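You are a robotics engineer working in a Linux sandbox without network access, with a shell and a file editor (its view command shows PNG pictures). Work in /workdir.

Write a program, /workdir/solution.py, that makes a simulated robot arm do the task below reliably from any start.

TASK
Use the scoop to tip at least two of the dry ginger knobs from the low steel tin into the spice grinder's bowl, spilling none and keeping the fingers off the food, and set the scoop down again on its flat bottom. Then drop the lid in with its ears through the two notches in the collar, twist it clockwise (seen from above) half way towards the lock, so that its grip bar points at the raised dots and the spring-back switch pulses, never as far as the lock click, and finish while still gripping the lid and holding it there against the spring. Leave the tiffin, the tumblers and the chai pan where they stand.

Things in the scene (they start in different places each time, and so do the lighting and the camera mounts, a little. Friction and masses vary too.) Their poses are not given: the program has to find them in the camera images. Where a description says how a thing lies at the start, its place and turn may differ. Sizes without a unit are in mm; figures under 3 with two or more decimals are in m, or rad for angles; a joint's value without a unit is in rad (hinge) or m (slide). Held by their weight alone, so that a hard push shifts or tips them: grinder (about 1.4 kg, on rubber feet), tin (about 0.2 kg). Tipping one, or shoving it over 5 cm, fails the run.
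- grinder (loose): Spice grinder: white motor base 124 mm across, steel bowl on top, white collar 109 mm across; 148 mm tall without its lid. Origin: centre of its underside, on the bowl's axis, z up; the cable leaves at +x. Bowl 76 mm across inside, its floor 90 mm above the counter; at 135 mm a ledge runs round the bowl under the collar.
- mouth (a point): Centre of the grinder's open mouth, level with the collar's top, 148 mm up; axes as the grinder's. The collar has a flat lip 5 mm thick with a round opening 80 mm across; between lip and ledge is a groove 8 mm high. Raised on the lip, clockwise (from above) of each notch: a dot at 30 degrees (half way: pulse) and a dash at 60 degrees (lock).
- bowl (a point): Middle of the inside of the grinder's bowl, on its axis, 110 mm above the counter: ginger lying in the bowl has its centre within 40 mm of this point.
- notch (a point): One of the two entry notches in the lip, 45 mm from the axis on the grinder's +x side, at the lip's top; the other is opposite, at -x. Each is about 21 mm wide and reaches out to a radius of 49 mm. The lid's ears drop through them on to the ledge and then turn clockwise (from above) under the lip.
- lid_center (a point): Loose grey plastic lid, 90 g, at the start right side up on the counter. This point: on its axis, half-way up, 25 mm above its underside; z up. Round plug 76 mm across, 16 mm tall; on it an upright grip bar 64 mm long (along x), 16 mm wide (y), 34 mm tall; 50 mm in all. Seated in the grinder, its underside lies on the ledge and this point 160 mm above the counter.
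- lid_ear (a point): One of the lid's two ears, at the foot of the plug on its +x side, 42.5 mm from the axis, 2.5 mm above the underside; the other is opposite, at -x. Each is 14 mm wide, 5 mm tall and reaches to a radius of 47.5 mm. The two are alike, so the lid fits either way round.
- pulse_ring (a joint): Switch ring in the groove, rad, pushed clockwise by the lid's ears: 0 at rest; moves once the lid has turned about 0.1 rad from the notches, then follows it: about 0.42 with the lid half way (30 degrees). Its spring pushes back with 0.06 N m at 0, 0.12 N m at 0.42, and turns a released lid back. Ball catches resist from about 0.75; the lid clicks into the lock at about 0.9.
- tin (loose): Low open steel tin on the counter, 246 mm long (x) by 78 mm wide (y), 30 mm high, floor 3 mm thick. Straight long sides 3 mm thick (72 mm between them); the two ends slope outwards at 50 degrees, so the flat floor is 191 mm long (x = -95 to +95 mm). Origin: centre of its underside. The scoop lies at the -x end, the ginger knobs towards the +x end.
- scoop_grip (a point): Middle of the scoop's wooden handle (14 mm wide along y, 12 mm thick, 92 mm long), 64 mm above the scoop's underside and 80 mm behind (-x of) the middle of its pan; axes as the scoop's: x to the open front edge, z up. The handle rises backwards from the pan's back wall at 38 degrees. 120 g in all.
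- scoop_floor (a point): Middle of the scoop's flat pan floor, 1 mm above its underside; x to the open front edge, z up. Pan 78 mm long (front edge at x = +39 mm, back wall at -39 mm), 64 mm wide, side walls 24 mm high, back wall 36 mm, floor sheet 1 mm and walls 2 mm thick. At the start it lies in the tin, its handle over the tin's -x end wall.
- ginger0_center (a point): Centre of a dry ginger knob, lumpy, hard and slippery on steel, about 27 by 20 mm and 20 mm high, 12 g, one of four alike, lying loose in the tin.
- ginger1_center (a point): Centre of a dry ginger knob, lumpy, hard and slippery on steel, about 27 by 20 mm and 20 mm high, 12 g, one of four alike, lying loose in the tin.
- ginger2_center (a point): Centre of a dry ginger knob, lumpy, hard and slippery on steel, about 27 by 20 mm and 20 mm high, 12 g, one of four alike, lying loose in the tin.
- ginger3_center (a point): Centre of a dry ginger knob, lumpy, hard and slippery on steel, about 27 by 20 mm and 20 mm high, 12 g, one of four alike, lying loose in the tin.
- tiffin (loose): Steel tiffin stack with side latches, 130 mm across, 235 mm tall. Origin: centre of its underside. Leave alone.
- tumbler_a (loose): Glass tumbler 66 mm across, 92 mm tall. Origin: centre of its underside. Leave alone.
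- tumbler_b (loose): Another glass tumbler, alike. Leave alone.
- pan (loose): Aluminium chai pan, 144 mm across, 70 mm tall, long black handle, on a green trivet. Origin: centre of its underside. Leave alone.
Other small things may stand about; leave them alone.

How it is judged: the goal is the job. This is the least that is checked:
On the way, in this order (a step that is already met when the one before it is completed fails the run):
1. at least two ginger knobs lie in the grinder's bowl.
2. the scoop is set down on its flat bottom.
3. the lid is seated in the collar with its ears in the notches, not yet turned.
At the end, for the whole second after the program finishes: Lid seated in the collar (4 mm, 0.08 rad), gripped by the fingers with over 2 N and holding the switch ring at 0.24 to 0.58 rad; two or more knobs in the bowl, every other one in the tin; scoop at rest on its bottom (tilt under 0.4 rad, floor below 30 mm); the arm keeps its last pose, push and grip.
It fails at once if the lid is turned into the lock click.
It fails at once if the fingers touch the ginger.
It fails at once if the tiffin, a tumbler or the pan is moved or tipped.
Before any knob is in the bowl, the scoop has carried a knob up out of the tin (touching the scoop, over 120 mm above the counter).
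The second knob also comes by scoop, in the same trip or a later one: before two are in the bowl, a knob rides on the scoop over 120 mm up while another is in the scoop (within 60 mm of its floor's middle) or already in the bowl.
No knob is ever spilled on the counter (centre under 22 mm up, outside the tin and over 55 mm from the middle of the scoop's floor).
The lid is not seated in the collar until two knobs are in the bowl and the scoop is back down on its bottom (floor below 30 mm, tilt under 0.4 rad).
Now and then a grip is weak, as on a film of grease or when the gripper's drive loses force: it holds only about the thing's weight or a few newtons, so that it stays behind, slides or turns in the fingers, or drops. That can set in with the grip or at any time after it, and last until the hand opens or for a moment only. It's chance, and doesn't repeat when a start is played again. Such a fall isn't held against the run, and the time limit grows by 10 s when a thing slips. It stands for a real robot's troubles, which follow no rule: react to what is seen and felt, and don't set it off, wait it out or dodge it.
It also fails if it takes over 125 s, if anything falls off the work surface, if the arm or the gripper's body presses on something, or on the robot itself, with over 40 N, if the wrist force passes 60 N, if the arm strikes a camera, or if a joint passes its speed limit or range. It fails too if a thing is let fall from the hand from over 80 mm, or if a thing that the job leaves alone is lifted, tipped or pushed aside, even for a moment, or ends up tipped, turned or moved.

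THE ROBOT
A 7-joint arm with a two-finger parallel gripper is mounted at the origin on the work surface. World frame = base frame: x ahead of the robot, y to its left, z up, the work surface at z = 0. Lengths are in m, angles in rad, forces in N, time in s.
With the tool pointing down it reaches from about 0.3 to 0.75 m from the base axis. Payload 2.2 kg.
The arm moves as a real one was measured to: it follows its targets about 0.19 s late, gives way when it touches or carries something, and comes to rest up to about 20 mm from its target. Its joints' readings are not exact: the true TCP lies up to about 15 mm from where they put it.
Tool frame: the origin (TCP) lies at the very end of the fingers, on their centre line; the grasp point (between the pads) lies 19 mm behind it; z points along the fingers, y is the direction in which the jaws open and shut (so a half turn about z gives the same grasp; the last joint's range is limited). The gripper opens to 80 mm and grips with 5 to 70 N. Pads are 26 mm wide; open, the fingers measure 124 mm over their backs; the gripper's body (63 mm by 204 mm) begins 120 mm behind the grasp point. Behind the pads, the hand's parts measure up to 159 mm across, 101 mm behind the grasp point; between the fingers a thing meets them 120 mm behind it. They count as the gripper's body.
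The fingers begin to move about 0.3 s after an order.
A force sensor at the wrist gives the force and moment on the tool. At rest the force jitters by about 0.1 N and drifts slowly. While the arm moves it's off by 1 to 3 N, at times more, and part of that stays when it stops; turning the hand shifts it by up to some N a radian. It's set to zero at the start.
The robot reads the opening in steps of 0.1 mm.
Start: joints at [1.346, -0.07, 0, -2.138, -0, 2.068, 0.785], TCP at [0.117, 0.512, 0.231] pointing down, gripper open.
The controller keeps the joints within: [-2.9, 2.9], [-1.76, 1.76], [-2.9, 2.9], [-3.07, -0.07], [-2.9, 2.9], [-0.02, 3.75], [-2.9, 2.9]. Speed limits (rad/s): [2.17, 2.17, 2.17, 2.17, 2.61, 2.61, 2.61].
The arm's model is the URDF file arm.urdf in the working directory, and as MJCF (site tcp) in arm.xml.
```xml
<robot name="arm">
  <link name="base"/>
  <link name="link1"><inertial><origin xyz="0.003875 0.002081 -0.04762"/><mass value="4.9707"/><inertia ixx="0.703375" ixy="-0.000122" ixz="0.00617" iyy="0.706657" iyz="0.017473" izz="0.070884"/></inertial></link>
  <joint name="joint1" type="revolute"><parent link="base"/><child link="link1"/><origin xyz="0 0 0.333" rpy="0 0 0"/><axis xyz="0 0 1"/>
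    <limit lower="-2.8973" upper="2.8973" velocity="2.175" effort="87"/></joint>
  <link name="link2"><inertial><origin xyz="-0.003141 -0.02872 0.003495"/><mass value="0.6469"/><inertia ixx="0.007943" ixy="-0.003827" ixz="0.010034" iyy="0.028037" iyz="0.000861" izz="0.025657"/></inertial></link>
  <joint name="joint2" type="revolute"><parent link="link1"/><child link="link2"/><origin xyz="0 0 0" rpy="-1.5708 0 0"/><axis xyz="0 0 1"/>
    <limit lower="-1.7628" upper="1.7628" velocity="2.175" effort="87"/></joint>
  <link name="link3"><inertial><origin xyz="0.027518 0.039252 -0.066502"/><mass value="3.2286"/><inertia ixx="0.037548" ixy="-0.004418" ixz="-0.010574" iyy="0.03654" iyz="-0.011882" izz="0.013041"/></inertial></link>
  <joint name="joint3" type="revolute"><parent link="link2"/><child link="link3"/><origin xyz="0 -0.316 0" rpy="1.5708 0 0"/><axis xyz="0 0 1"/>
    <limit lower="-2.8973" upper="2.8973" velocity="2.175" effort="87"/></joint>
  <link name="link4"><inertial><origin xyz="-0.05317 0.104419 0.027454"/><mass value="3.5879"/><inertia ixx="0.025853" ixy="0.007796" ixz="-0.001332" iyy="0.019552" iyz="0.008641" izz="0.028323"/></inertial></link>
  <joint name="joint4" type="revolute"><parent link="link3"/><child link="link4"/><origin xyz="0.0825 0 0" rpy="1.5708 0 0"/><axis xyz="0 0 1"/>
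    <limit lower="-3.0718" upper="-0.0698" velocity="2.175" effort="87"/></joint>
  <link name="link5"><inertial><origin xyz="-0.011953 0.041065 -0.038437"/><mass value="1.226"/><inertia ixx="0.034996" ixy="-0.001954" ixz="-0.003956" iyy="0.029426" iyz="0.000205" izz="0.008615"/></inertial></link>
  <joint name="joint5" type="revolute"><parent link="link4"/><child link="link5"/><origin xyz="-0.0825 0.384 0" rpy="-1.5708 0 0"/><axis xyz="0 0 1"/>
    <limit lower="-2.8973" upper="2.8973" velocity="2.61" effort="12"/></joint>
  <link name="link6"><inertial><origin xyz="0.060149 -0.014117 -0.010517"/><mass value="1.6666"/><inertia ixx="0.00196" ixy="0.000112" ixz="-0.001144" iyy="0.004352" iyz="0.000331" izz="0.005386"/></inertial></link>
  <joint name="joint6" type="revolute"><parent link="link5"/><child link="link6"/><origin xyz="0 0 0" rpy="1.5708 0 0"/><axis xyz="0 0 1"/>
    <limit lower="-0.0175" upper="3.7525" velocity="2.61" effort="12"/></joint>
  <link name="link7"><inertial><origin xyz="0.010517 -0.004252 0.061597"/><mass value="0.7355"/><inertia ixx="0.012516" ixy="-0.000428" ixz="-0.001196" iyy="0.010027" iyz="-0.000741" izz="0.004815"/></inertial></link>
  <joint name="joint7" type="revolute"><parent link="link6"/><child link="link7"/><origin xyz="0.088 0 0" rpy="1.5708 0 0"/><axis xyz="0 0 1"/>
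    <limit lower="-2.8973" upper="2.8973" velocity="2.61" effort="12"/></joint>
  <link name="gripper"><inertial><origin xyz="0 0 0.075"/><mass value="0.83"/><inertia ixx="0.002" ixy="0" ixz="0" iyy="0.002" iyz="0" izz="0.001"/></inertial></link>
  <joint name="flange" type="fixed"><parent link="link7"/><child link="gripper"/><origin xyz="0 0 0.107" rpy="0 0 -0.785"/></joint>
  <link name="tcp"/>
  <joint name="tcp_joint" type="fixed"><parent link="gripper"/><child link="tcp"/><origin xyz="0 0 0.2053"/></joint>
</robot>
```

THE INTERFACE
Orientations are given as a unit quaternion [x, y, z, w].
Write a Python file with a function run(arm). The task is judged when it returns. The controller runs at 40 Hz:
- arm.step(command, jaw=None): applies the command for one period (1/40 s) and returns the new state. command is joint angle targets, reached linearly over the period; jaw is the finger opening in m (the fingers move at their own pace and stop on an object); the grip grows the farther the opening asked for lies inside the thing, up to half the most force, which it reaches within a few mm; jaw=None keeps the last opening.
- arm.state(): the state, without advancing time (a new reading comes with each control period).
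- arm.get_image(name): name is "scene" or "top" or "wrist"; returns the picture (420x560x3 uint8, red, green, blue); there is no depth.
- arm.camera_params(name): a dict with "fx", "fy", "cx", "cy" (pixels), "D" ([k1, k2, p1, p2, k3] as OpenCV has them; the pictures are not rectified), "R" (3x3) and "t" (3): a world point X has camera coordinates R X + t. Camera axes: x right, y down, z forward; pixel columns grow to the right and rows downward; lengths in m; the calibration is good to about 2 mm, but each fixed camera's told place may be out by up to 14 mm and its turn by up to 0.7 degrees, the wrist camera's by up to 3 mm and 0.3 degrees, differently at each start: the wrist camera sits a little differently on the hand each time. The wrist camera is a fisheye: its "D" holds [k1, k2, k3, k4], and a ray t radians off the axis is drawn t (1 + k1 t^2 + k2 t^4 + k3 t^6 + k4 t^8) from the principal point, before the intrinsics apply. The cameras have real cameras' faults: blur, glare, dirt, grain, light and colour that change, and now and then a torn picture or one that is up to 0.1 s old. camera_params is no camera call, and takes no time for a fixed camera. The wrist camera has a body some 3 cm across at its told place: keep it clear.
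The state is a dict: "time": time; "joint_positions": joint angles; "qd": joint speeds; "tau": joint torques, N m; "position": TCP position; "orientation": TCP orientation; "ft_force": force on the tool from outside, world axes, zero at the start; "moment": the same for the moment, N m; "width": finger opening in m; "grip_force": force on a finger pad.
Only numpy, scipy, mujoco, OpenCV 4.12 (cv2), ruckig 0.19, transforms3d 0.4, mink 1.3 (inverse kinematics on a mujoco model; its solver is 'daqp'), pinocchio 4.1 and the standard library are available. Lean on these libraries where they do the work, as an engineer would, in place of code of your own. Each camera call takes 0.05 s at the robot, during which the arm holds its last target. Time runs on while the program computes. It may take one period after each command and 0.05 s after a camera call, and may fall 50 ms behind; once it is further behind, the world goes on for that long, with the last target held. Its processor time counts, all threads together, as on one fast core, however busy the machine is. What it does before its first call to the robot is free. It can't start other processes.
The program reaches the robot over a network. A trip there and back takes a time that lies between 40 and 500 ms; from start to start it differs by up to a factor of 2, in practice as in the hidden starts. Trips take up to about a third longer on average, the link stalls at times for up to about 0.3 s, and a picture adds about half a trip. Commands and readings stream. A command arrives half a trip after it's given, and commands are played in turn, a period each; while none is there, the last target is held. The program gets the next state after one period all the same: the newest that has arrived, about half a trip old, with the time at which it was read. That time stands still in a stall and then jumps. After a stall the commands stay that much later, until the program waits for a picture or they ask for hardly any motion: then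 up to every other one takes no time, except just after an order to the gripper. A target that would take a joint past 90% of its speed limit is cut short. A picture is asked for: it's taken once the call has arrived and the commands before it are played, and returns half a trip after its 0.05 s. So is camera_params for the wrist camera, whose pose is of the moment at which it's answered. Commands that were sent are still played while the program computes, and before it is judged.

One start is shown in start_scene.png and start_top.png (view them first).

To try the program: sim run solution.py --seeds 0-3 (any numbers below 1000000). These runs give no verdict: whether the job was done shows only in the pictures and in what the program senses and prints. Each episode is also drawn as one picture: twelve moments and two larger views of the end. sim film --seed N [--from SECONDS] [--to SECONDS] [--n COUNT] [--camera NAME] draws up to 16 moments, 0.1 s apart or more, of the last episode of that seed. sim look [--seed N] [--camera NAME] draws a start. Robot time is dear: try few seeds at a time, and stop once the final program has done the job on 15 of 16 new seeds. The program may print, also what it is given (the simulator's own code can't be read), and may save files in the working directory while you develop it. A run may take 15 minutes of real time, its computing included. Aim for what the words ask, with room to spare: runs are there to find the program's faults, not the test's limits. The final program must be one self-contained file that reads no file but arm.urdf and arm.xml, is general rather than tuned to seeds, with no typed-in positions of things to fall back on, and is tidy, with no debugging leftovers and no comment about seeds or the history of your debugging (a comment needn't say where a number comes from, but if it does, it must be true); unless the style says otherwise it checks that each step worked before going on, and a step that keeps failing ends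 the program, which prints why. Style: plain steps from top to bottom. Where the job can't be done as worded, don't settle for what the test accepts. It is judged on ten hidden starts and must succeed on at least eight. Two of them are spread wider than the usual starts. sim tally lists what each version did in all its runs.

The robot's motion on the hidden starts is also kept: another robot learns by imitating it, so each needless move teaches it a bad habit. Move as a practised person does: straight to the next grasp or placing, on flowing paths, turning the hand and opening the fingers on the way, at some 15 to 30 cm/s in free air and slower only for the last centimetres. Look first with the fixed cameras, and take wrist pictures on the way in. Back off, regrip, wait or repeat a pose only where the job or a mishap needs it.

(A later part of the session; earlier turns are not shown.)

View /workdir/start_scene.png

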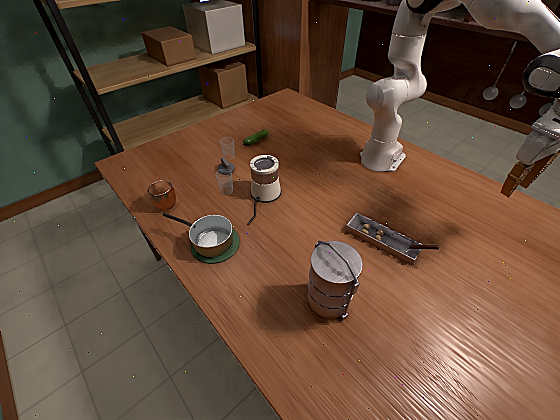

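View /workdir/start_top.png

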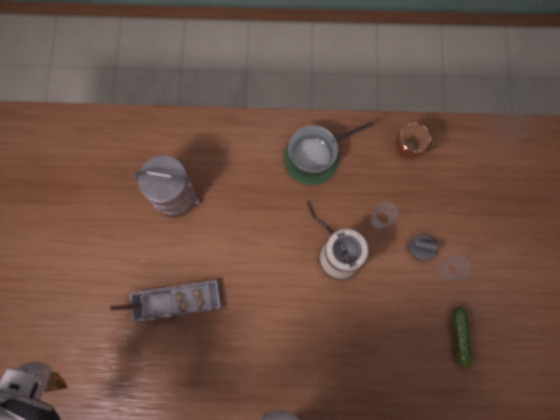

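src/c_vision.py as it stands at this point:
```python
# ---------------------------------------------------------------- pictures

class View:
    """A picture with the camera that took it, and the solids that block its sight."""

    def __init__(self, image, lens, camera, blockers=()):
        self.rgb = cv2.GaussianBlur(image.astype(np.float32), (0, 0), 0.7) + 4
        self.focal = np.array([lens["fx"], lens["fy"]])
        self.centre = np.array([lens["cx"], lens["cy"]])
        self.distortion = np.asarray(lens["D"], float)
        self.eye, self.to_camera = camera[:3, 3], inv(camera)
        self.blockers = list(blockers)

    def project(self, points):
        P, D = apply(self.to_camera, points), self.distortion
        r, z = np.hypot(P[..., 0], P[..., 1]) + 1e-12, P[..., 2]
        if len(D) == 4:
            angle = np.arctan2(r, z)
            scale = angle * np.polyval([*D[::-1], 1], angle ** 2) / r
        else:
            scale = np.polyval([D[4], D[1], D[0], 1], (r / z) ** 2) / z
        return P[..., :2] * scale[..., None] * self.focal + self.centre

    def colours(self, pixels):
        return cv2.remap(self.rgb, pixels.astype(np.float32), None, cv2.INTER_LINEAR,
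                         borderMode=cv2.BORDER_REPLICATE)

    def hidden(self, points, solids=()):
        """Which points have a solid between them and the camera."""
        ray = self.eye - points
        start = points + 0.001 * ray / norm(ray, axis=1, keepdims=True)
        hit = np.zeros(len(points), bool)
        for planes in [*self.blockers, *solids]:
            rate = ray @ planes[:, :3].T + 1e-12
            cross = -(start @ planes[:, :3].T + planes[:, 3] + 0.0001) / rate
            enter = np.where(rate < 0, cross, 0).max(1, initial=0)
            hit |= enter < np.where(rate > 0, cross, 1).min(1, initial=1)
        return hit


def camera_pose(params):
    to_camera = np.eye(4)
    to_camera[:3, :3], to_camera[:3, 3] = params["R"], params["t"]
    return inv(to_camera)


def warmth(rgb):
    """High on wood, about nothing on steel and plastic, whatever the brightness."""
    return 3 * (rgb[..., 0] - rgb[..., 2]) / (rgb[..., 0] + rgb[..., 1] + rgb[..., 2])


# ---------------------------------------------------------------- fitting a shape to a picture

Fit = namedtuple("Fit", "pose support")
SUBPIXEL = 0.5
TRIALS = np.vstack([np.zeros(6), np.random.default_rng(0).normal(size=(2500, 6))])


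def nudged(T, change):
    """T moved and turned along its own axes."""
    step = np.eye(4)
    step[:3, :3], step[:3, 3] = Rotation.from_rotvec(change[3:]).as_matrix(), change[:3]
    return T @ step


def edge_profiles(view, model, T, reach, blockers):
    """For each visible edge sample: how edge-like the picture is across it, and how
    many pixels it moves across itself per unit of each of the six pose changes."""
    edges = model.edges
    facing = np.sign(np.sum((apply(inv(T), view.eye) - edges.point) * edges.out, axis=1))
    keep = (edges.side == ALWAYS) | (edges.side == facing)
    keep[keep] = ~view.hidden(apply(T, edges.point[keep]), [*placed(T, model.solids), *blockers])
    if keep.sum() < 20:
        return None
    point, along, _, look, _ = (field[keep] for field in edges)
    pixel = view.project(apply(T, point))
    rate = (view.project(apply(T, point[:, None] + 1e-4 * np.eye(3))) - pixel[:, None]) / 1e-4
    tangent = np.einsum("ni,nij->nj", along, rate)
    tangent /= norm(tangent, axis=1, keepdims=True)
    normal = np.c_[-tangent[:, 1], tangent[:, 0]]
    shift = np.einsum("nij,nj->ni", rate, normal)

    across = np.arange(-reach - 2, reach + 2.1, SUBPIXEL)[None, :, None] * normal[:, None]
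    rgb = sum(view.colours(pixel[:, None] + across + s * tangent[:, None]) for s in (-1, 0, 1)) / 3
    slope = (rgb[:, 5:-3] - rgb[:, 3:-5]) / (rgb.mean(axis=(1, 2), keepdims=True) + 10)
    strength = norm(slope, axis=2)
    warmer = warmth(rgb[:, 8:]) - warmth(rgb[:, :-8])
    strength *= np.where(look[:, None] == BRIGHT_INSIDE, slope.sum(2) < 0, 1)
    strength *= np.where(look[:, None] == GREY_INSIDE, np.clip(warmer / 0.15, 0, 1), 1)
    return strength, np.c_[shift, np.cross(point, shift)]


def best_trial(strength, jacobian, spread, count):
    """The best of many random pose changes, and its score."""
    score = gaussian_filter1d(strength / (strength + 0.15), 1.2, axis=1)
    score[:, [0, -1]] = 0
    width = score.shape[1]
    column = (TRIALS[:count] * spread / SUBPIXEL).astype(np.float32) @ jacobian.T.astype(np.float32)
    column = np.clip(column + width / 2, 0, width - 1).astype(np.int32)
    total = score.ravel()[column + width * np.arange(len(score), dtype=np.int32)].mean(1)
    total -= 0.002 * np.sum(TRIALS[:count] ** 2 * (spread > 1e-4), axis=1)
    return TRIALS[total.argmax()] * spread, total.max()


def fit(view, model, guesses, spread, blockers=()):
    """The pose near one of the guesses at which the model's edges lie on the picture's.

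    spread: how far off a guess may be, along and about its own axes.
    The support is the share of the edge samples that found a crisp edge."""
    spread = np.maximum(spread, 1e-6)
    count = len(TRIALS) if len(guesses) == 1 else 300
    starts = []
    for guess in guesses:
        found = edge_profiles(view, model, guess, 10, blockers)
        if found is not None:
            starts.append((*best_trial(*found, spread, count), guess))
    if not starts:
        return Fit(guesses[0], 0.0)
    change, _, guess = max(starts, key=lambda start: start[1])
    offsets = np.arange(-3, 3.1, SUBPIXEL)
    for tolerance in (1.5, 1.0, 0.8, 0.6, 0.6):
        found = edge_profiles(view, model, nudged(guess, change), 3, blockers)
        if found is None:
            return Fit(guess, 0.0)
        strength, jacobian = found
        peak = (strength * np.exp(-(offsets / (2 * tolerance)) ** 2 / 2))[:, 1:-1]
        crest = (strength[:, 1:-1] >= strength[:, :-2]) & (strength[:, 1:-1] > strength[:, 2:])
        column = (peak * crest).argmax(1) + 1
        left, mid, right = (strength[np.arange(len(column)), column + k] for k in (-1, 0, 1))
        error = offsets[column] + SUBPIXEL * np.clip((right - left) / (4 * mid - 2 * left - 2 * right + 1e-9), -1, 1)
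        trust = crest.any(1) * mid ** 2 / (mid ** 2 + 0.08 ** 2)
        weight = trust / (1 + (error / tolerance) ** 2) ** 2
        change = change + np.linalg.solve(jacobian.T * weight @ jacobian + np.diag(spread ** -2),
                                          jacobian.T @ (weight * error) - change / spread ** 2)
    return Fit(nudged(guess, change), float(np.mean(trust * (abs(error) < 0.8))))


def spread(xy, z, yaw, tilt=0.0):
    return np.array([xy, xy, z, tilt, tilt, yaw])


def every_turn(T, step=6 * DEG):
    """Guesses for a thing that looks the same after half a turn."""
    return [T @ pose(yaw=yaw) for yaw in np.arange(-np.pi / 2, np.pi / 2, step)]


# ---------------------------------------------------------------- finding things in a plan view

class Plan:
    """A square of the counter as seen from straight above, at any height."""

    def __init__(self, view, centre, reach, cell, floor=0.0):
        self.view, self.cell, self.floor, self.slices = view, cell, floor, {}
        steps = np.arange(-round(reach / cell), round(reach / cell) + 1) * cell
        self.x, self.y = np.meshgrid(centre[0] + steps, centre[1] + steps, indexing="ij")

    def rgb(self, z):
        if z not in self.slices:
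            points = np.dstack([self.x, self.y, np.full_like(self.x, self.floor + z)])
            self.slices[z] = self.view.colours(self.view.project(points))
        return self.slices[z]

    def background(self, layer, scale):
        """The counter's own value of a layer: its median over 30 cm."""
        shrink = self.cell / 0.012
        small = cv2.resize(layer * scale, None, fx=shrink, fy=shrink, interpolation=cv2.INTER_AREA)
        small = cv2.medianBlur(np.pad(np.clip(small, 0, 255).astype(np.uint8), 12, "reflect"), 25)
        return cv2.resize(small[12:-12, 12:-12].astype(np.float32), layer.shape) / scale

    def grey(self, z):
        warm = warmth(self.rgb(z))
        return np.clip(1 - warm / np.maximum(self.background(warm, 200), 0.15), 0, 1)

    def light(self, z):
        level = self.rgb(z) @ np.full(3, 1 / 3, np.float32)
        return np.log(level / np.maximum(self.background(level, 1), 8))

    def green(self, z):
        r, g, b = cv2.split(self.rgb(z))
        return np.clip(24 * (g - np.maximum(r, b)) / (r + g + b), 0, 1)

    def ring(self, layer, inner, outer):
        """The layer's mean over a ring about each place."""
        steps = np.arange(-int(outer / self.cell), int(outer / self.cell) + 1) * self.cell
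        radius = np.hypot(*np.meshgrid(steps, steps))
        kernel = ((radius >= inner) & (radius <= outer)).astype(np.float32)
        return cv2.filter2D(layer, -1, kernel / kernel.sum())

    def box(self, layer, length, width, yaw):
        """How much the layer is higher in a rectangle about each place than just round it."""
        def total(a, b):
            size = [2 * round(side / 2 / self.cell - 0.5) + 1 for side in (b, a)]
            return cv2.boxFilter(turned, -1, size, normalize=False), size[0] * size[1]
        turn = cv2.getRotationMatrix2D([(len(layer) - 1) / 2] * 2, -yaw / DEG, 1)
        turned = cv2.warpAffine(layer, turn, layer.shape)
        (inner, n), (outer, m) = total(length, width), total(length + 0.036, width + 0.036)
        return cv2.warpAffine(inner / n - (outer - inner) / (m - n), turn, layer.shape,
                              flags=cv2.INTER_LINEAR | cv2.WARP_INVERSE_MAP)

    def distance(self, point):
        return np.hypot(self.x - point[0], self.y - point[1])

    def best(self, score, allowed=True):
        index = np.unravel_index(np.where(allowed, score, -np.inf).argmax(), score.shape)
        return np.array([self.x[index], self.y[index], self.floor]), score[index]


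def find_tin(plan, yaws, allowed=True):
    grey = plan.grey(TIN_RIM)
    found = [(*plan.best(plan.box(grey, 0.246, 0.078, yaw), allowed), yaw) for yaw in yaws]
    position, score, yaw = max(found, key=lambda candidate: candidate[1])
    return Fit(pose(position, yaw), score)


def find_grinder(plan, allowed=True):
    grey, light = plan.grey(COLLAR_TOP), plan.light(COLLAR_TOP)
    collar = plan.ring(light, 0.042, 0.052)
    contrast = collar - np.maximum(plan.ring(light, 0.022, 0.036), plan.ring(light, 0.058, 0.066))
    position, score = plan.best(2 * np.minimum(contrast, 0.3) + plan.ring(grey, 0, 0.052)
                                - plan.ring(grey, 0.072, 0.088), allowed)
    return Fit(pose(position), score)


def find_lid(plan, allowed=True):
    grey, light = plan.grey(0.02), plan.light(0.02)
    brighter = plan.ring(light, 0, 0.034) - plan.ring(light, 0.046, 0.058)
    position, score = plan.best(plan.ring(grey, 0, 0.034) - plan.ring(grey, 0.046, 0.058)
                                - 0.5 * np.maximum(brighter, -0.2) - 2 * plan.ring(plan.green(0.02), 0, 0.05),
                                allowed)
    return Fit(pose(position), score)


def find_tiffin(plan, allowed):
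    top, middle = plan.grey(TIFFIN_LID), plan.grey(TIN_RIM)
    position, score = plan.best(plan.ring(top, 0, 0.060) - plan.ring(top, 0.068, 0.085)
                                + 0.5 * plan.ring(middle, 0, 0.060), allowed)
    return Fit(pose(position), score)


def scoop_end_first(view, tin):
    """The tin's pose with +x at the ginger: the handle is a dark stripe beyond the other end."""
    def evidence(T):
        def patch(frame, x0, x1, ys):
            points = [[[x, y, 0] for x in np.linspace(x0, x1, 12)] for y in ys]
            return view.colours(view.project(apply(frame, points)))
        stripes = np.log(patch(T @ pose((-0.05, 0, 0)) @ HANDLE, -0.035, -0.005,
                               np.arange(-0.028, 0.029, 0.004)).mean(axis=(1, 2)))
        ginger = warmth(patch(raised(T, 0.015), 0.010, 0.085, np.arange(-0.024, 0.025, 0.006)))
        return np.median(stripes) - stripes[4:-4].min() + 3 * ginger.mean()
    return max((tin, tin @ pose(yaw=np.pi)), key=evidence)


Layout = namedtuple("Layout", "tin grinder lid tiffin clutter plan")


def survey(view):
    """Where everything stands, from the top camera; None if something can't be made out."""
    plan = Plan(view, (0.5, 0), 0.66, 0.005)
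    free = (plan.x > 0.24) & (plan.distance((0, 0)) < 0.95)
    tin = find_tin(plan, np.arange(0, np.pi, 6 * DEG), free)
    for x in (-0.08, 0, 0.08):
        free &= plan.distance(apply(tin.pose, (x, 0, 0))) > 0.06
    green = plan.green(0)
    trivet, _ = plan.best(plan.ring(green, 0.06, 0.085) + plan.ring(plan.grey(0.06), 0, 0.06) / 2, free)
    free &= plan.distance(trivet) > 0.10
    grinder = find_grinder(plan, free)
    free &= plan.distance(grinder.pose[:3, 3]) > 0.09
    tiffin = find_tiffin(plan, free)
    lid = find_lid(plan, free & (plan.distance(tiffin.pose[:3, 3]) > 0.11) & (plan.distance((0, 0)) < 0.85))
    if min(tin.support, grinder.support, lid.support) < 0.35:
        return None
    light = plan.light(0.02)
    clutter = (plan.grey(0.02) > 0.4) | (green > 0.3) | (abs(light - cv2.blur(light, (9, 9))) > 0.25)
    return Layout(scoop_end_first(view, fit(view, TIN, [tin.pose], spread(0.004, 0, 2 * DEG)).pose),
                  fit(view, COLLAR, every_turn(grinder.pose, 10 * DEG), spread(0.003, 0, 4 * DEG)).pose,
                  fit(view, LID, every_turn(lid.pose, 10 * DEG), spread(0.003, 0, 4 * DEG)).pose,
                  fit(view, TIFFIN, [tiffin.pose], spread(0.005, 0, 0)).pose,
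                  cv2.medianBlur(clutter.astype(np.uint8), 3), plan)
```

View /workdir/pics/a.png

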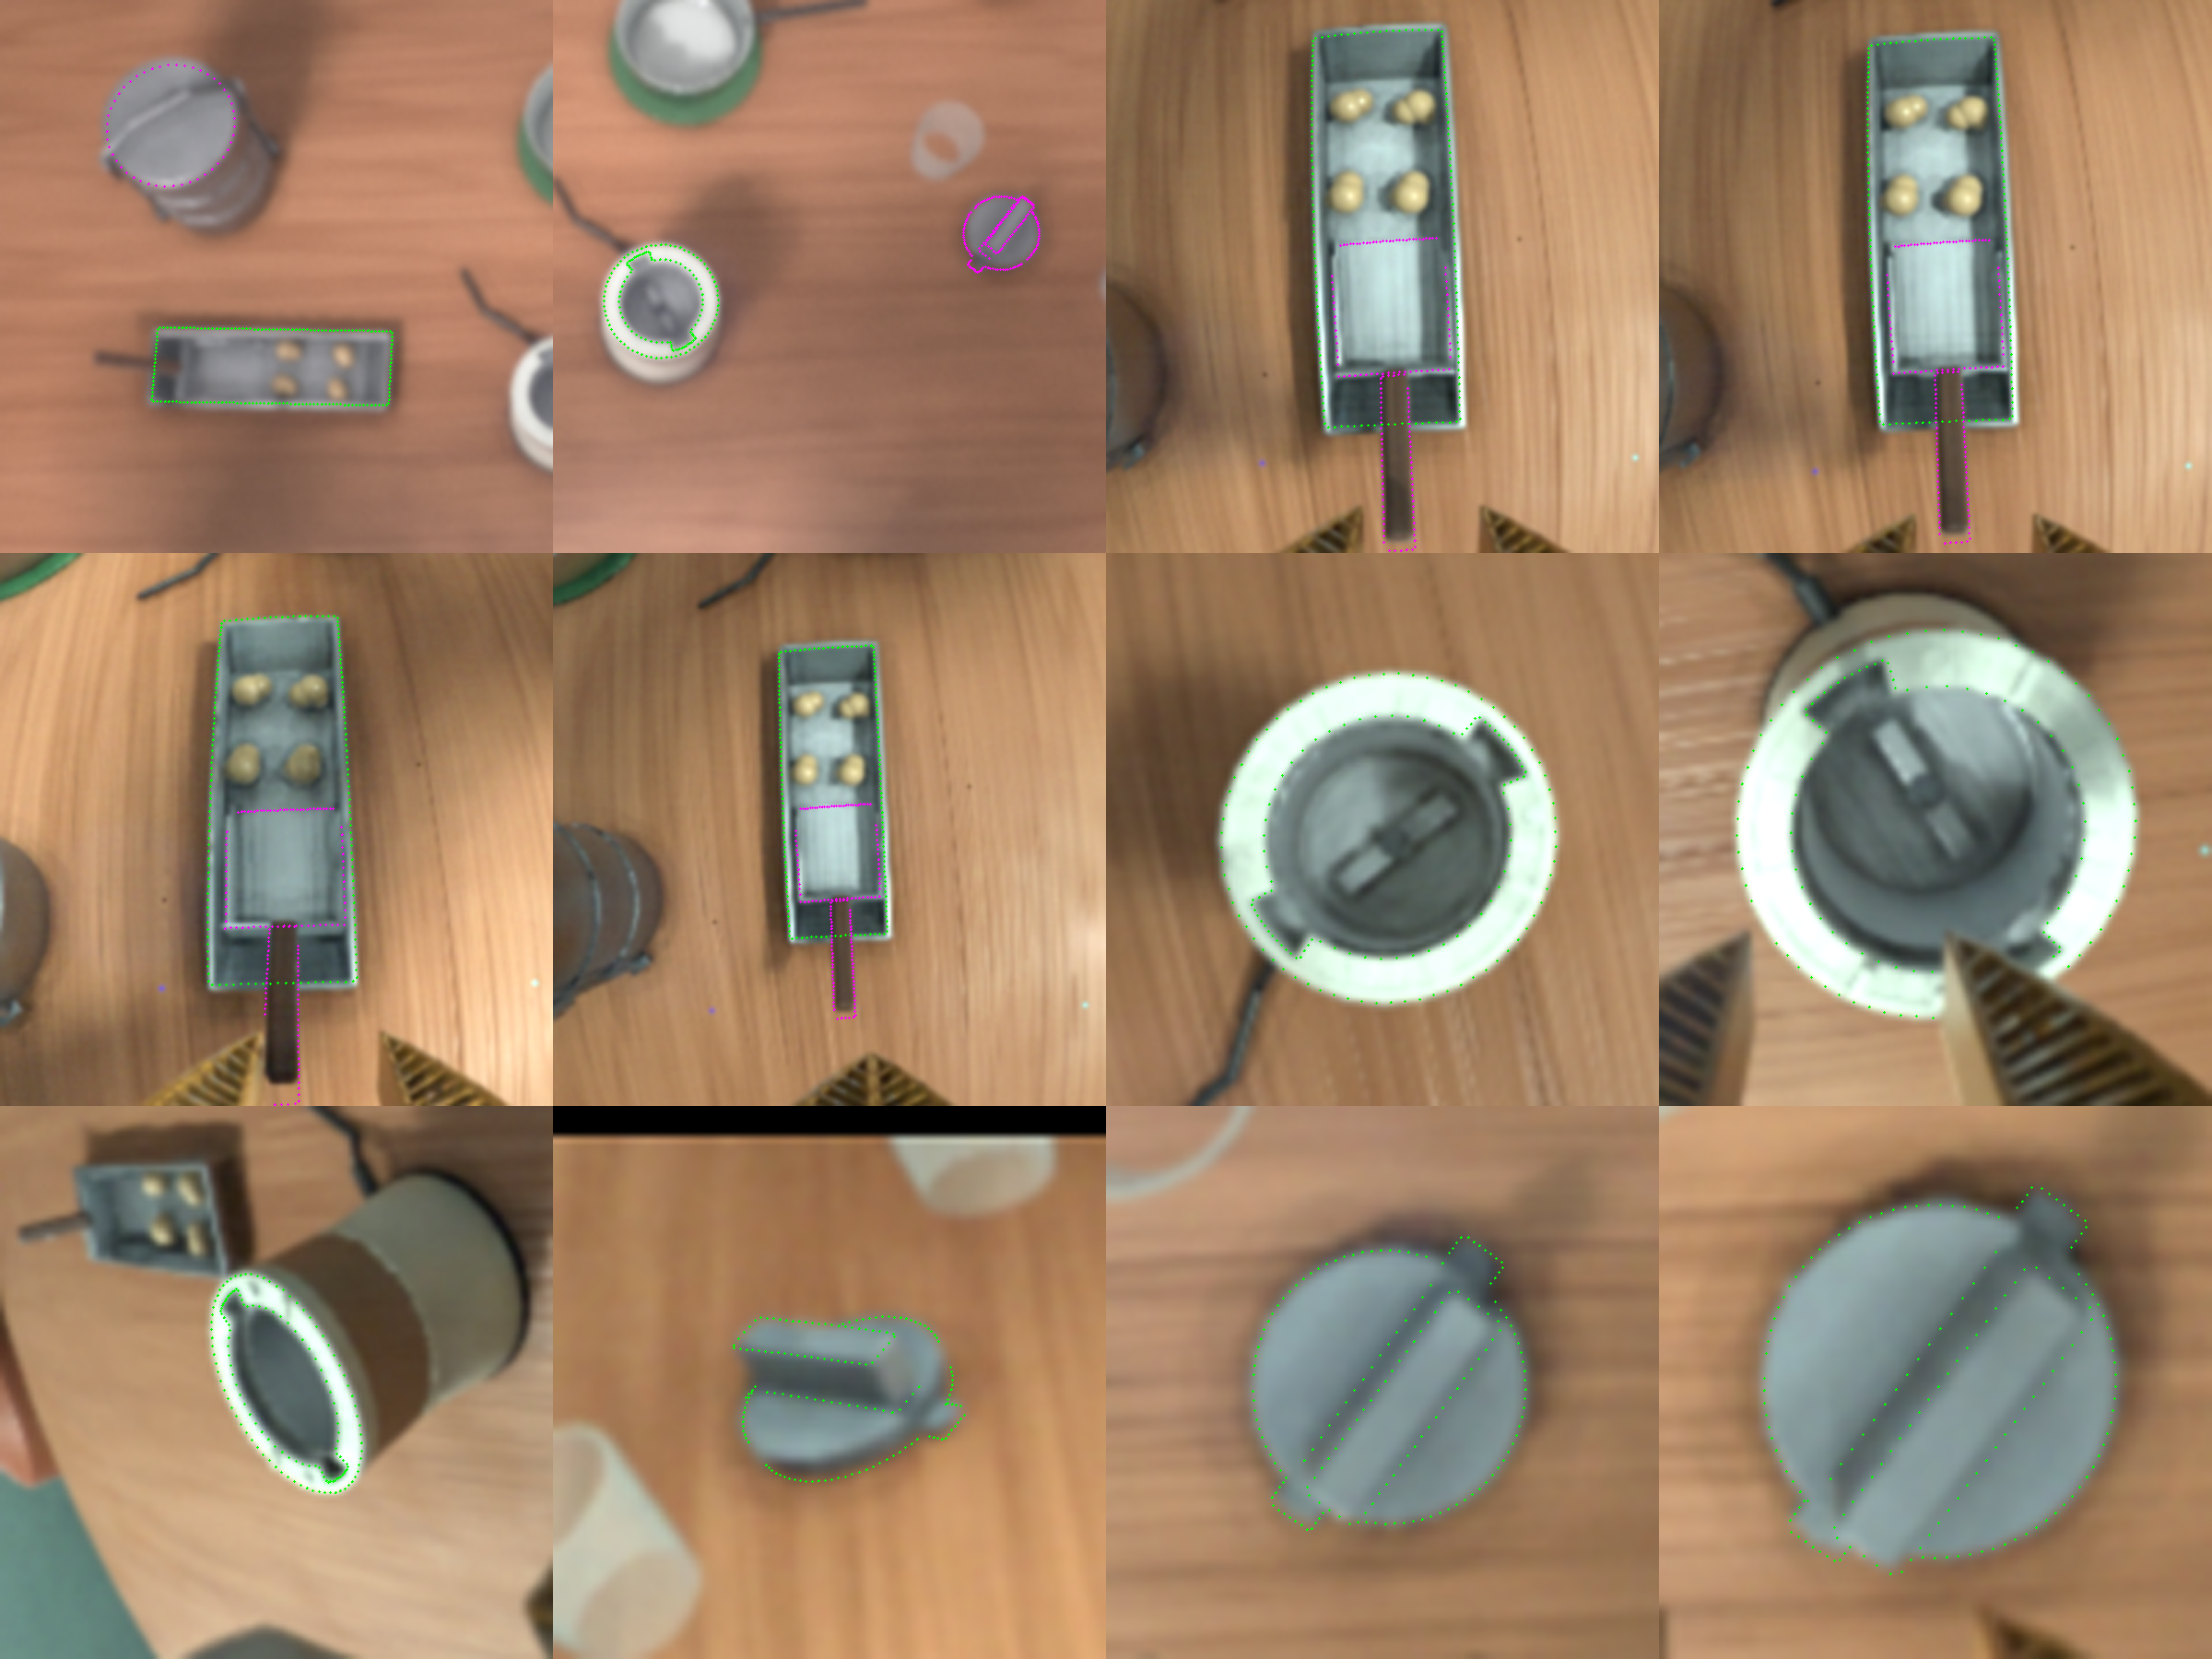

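```bash
cd /workdir; python - <<'E'
s=open('src/c_vision.py').read()
a=s.index("    warmer = warmth");b=s.index("    return strength, np.c_")
s=s[:a]+'''    strength *= np.where(look[:, None] == BRIGHT_INSIDE, slope.sum(2) < 0, 1)
    strength = np.where(look[:, None] == GREY_INSIDE, 2 * np.maximum(slope[..., 0] - slope[..., 2], 0), strength)
'''+s[b:]
open('src/c_vision.py','w').write(s)
E
cat >> dev/t1.py <<'E'
ims=[]
for k in ['tin2','tin3']:
    v=V(k);c=find_tin(Plan(v,L.tin[:3,3],.2,.003),heading(L.tin)+np.arange(-4,5,2)*DEG)
    f=fit(v,TIN,[c.pose],spread(.003,.008,1*DEG,.5*DEG));s=fit(v,SCOOP,[f.pose@pose((-.05,0,.003))],[.005,.002,0,0,0,1.5*DEG])
    v.rgb=P[k]['im'].astype(np.float32)+4
    for x in (.09,-.07,-.17): ims.append(draw(v,[(TIN,f.pose),(SCOOP,s.pose)],apply(f.pose,(x,0,.03 if x>-.1 else .06)),70,9))
sheet(ims,3)
E
python dev/t1.py | sed -n 6,9p
```

View /workdir/pics/a.png

```text
tin1 0.13 [538.7 306.5   0. ] [-90.9   0.    0. ] 0.689431 [539.8 314.5  11.9] [-91.6   0.2   0.1] 0.9500014781951904 [-52.5  -2.4   3. ] [0.1 0.  0. ] 0.5745576024055481
tin2 0.18 [538.7 306.5   0. ] [-90.9   0.    0. ] 0.693672 [539.8 314.5  11.6] [-91.7   0.3   0. ] 0.9491738080978394 [-53.1  -2.2   3. ] [0.3 0.  0. ] 0.5603463649749756
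tin3 0.18 [535.7 306.5   0. ] [-90.9   0.    0. ] 0.67996335 [537.6 315.   10.4] [-91.5   0.1   0. ] 0.9487480521202087 [-53.4  -2.8   3. ] [-0.4  0.   0. ] 0.5081221461296082
closed 0.19 [541.7 306.5   0. ] [-90.9   0.    0. ] 0.69157916 [540.9 313.6  13.4] [-91.7   0.2   0.1] 0.9568421840667725 [-42.5  -2.7   3. ] [-0.1  0.   0. ] 0.6335833072662354
```

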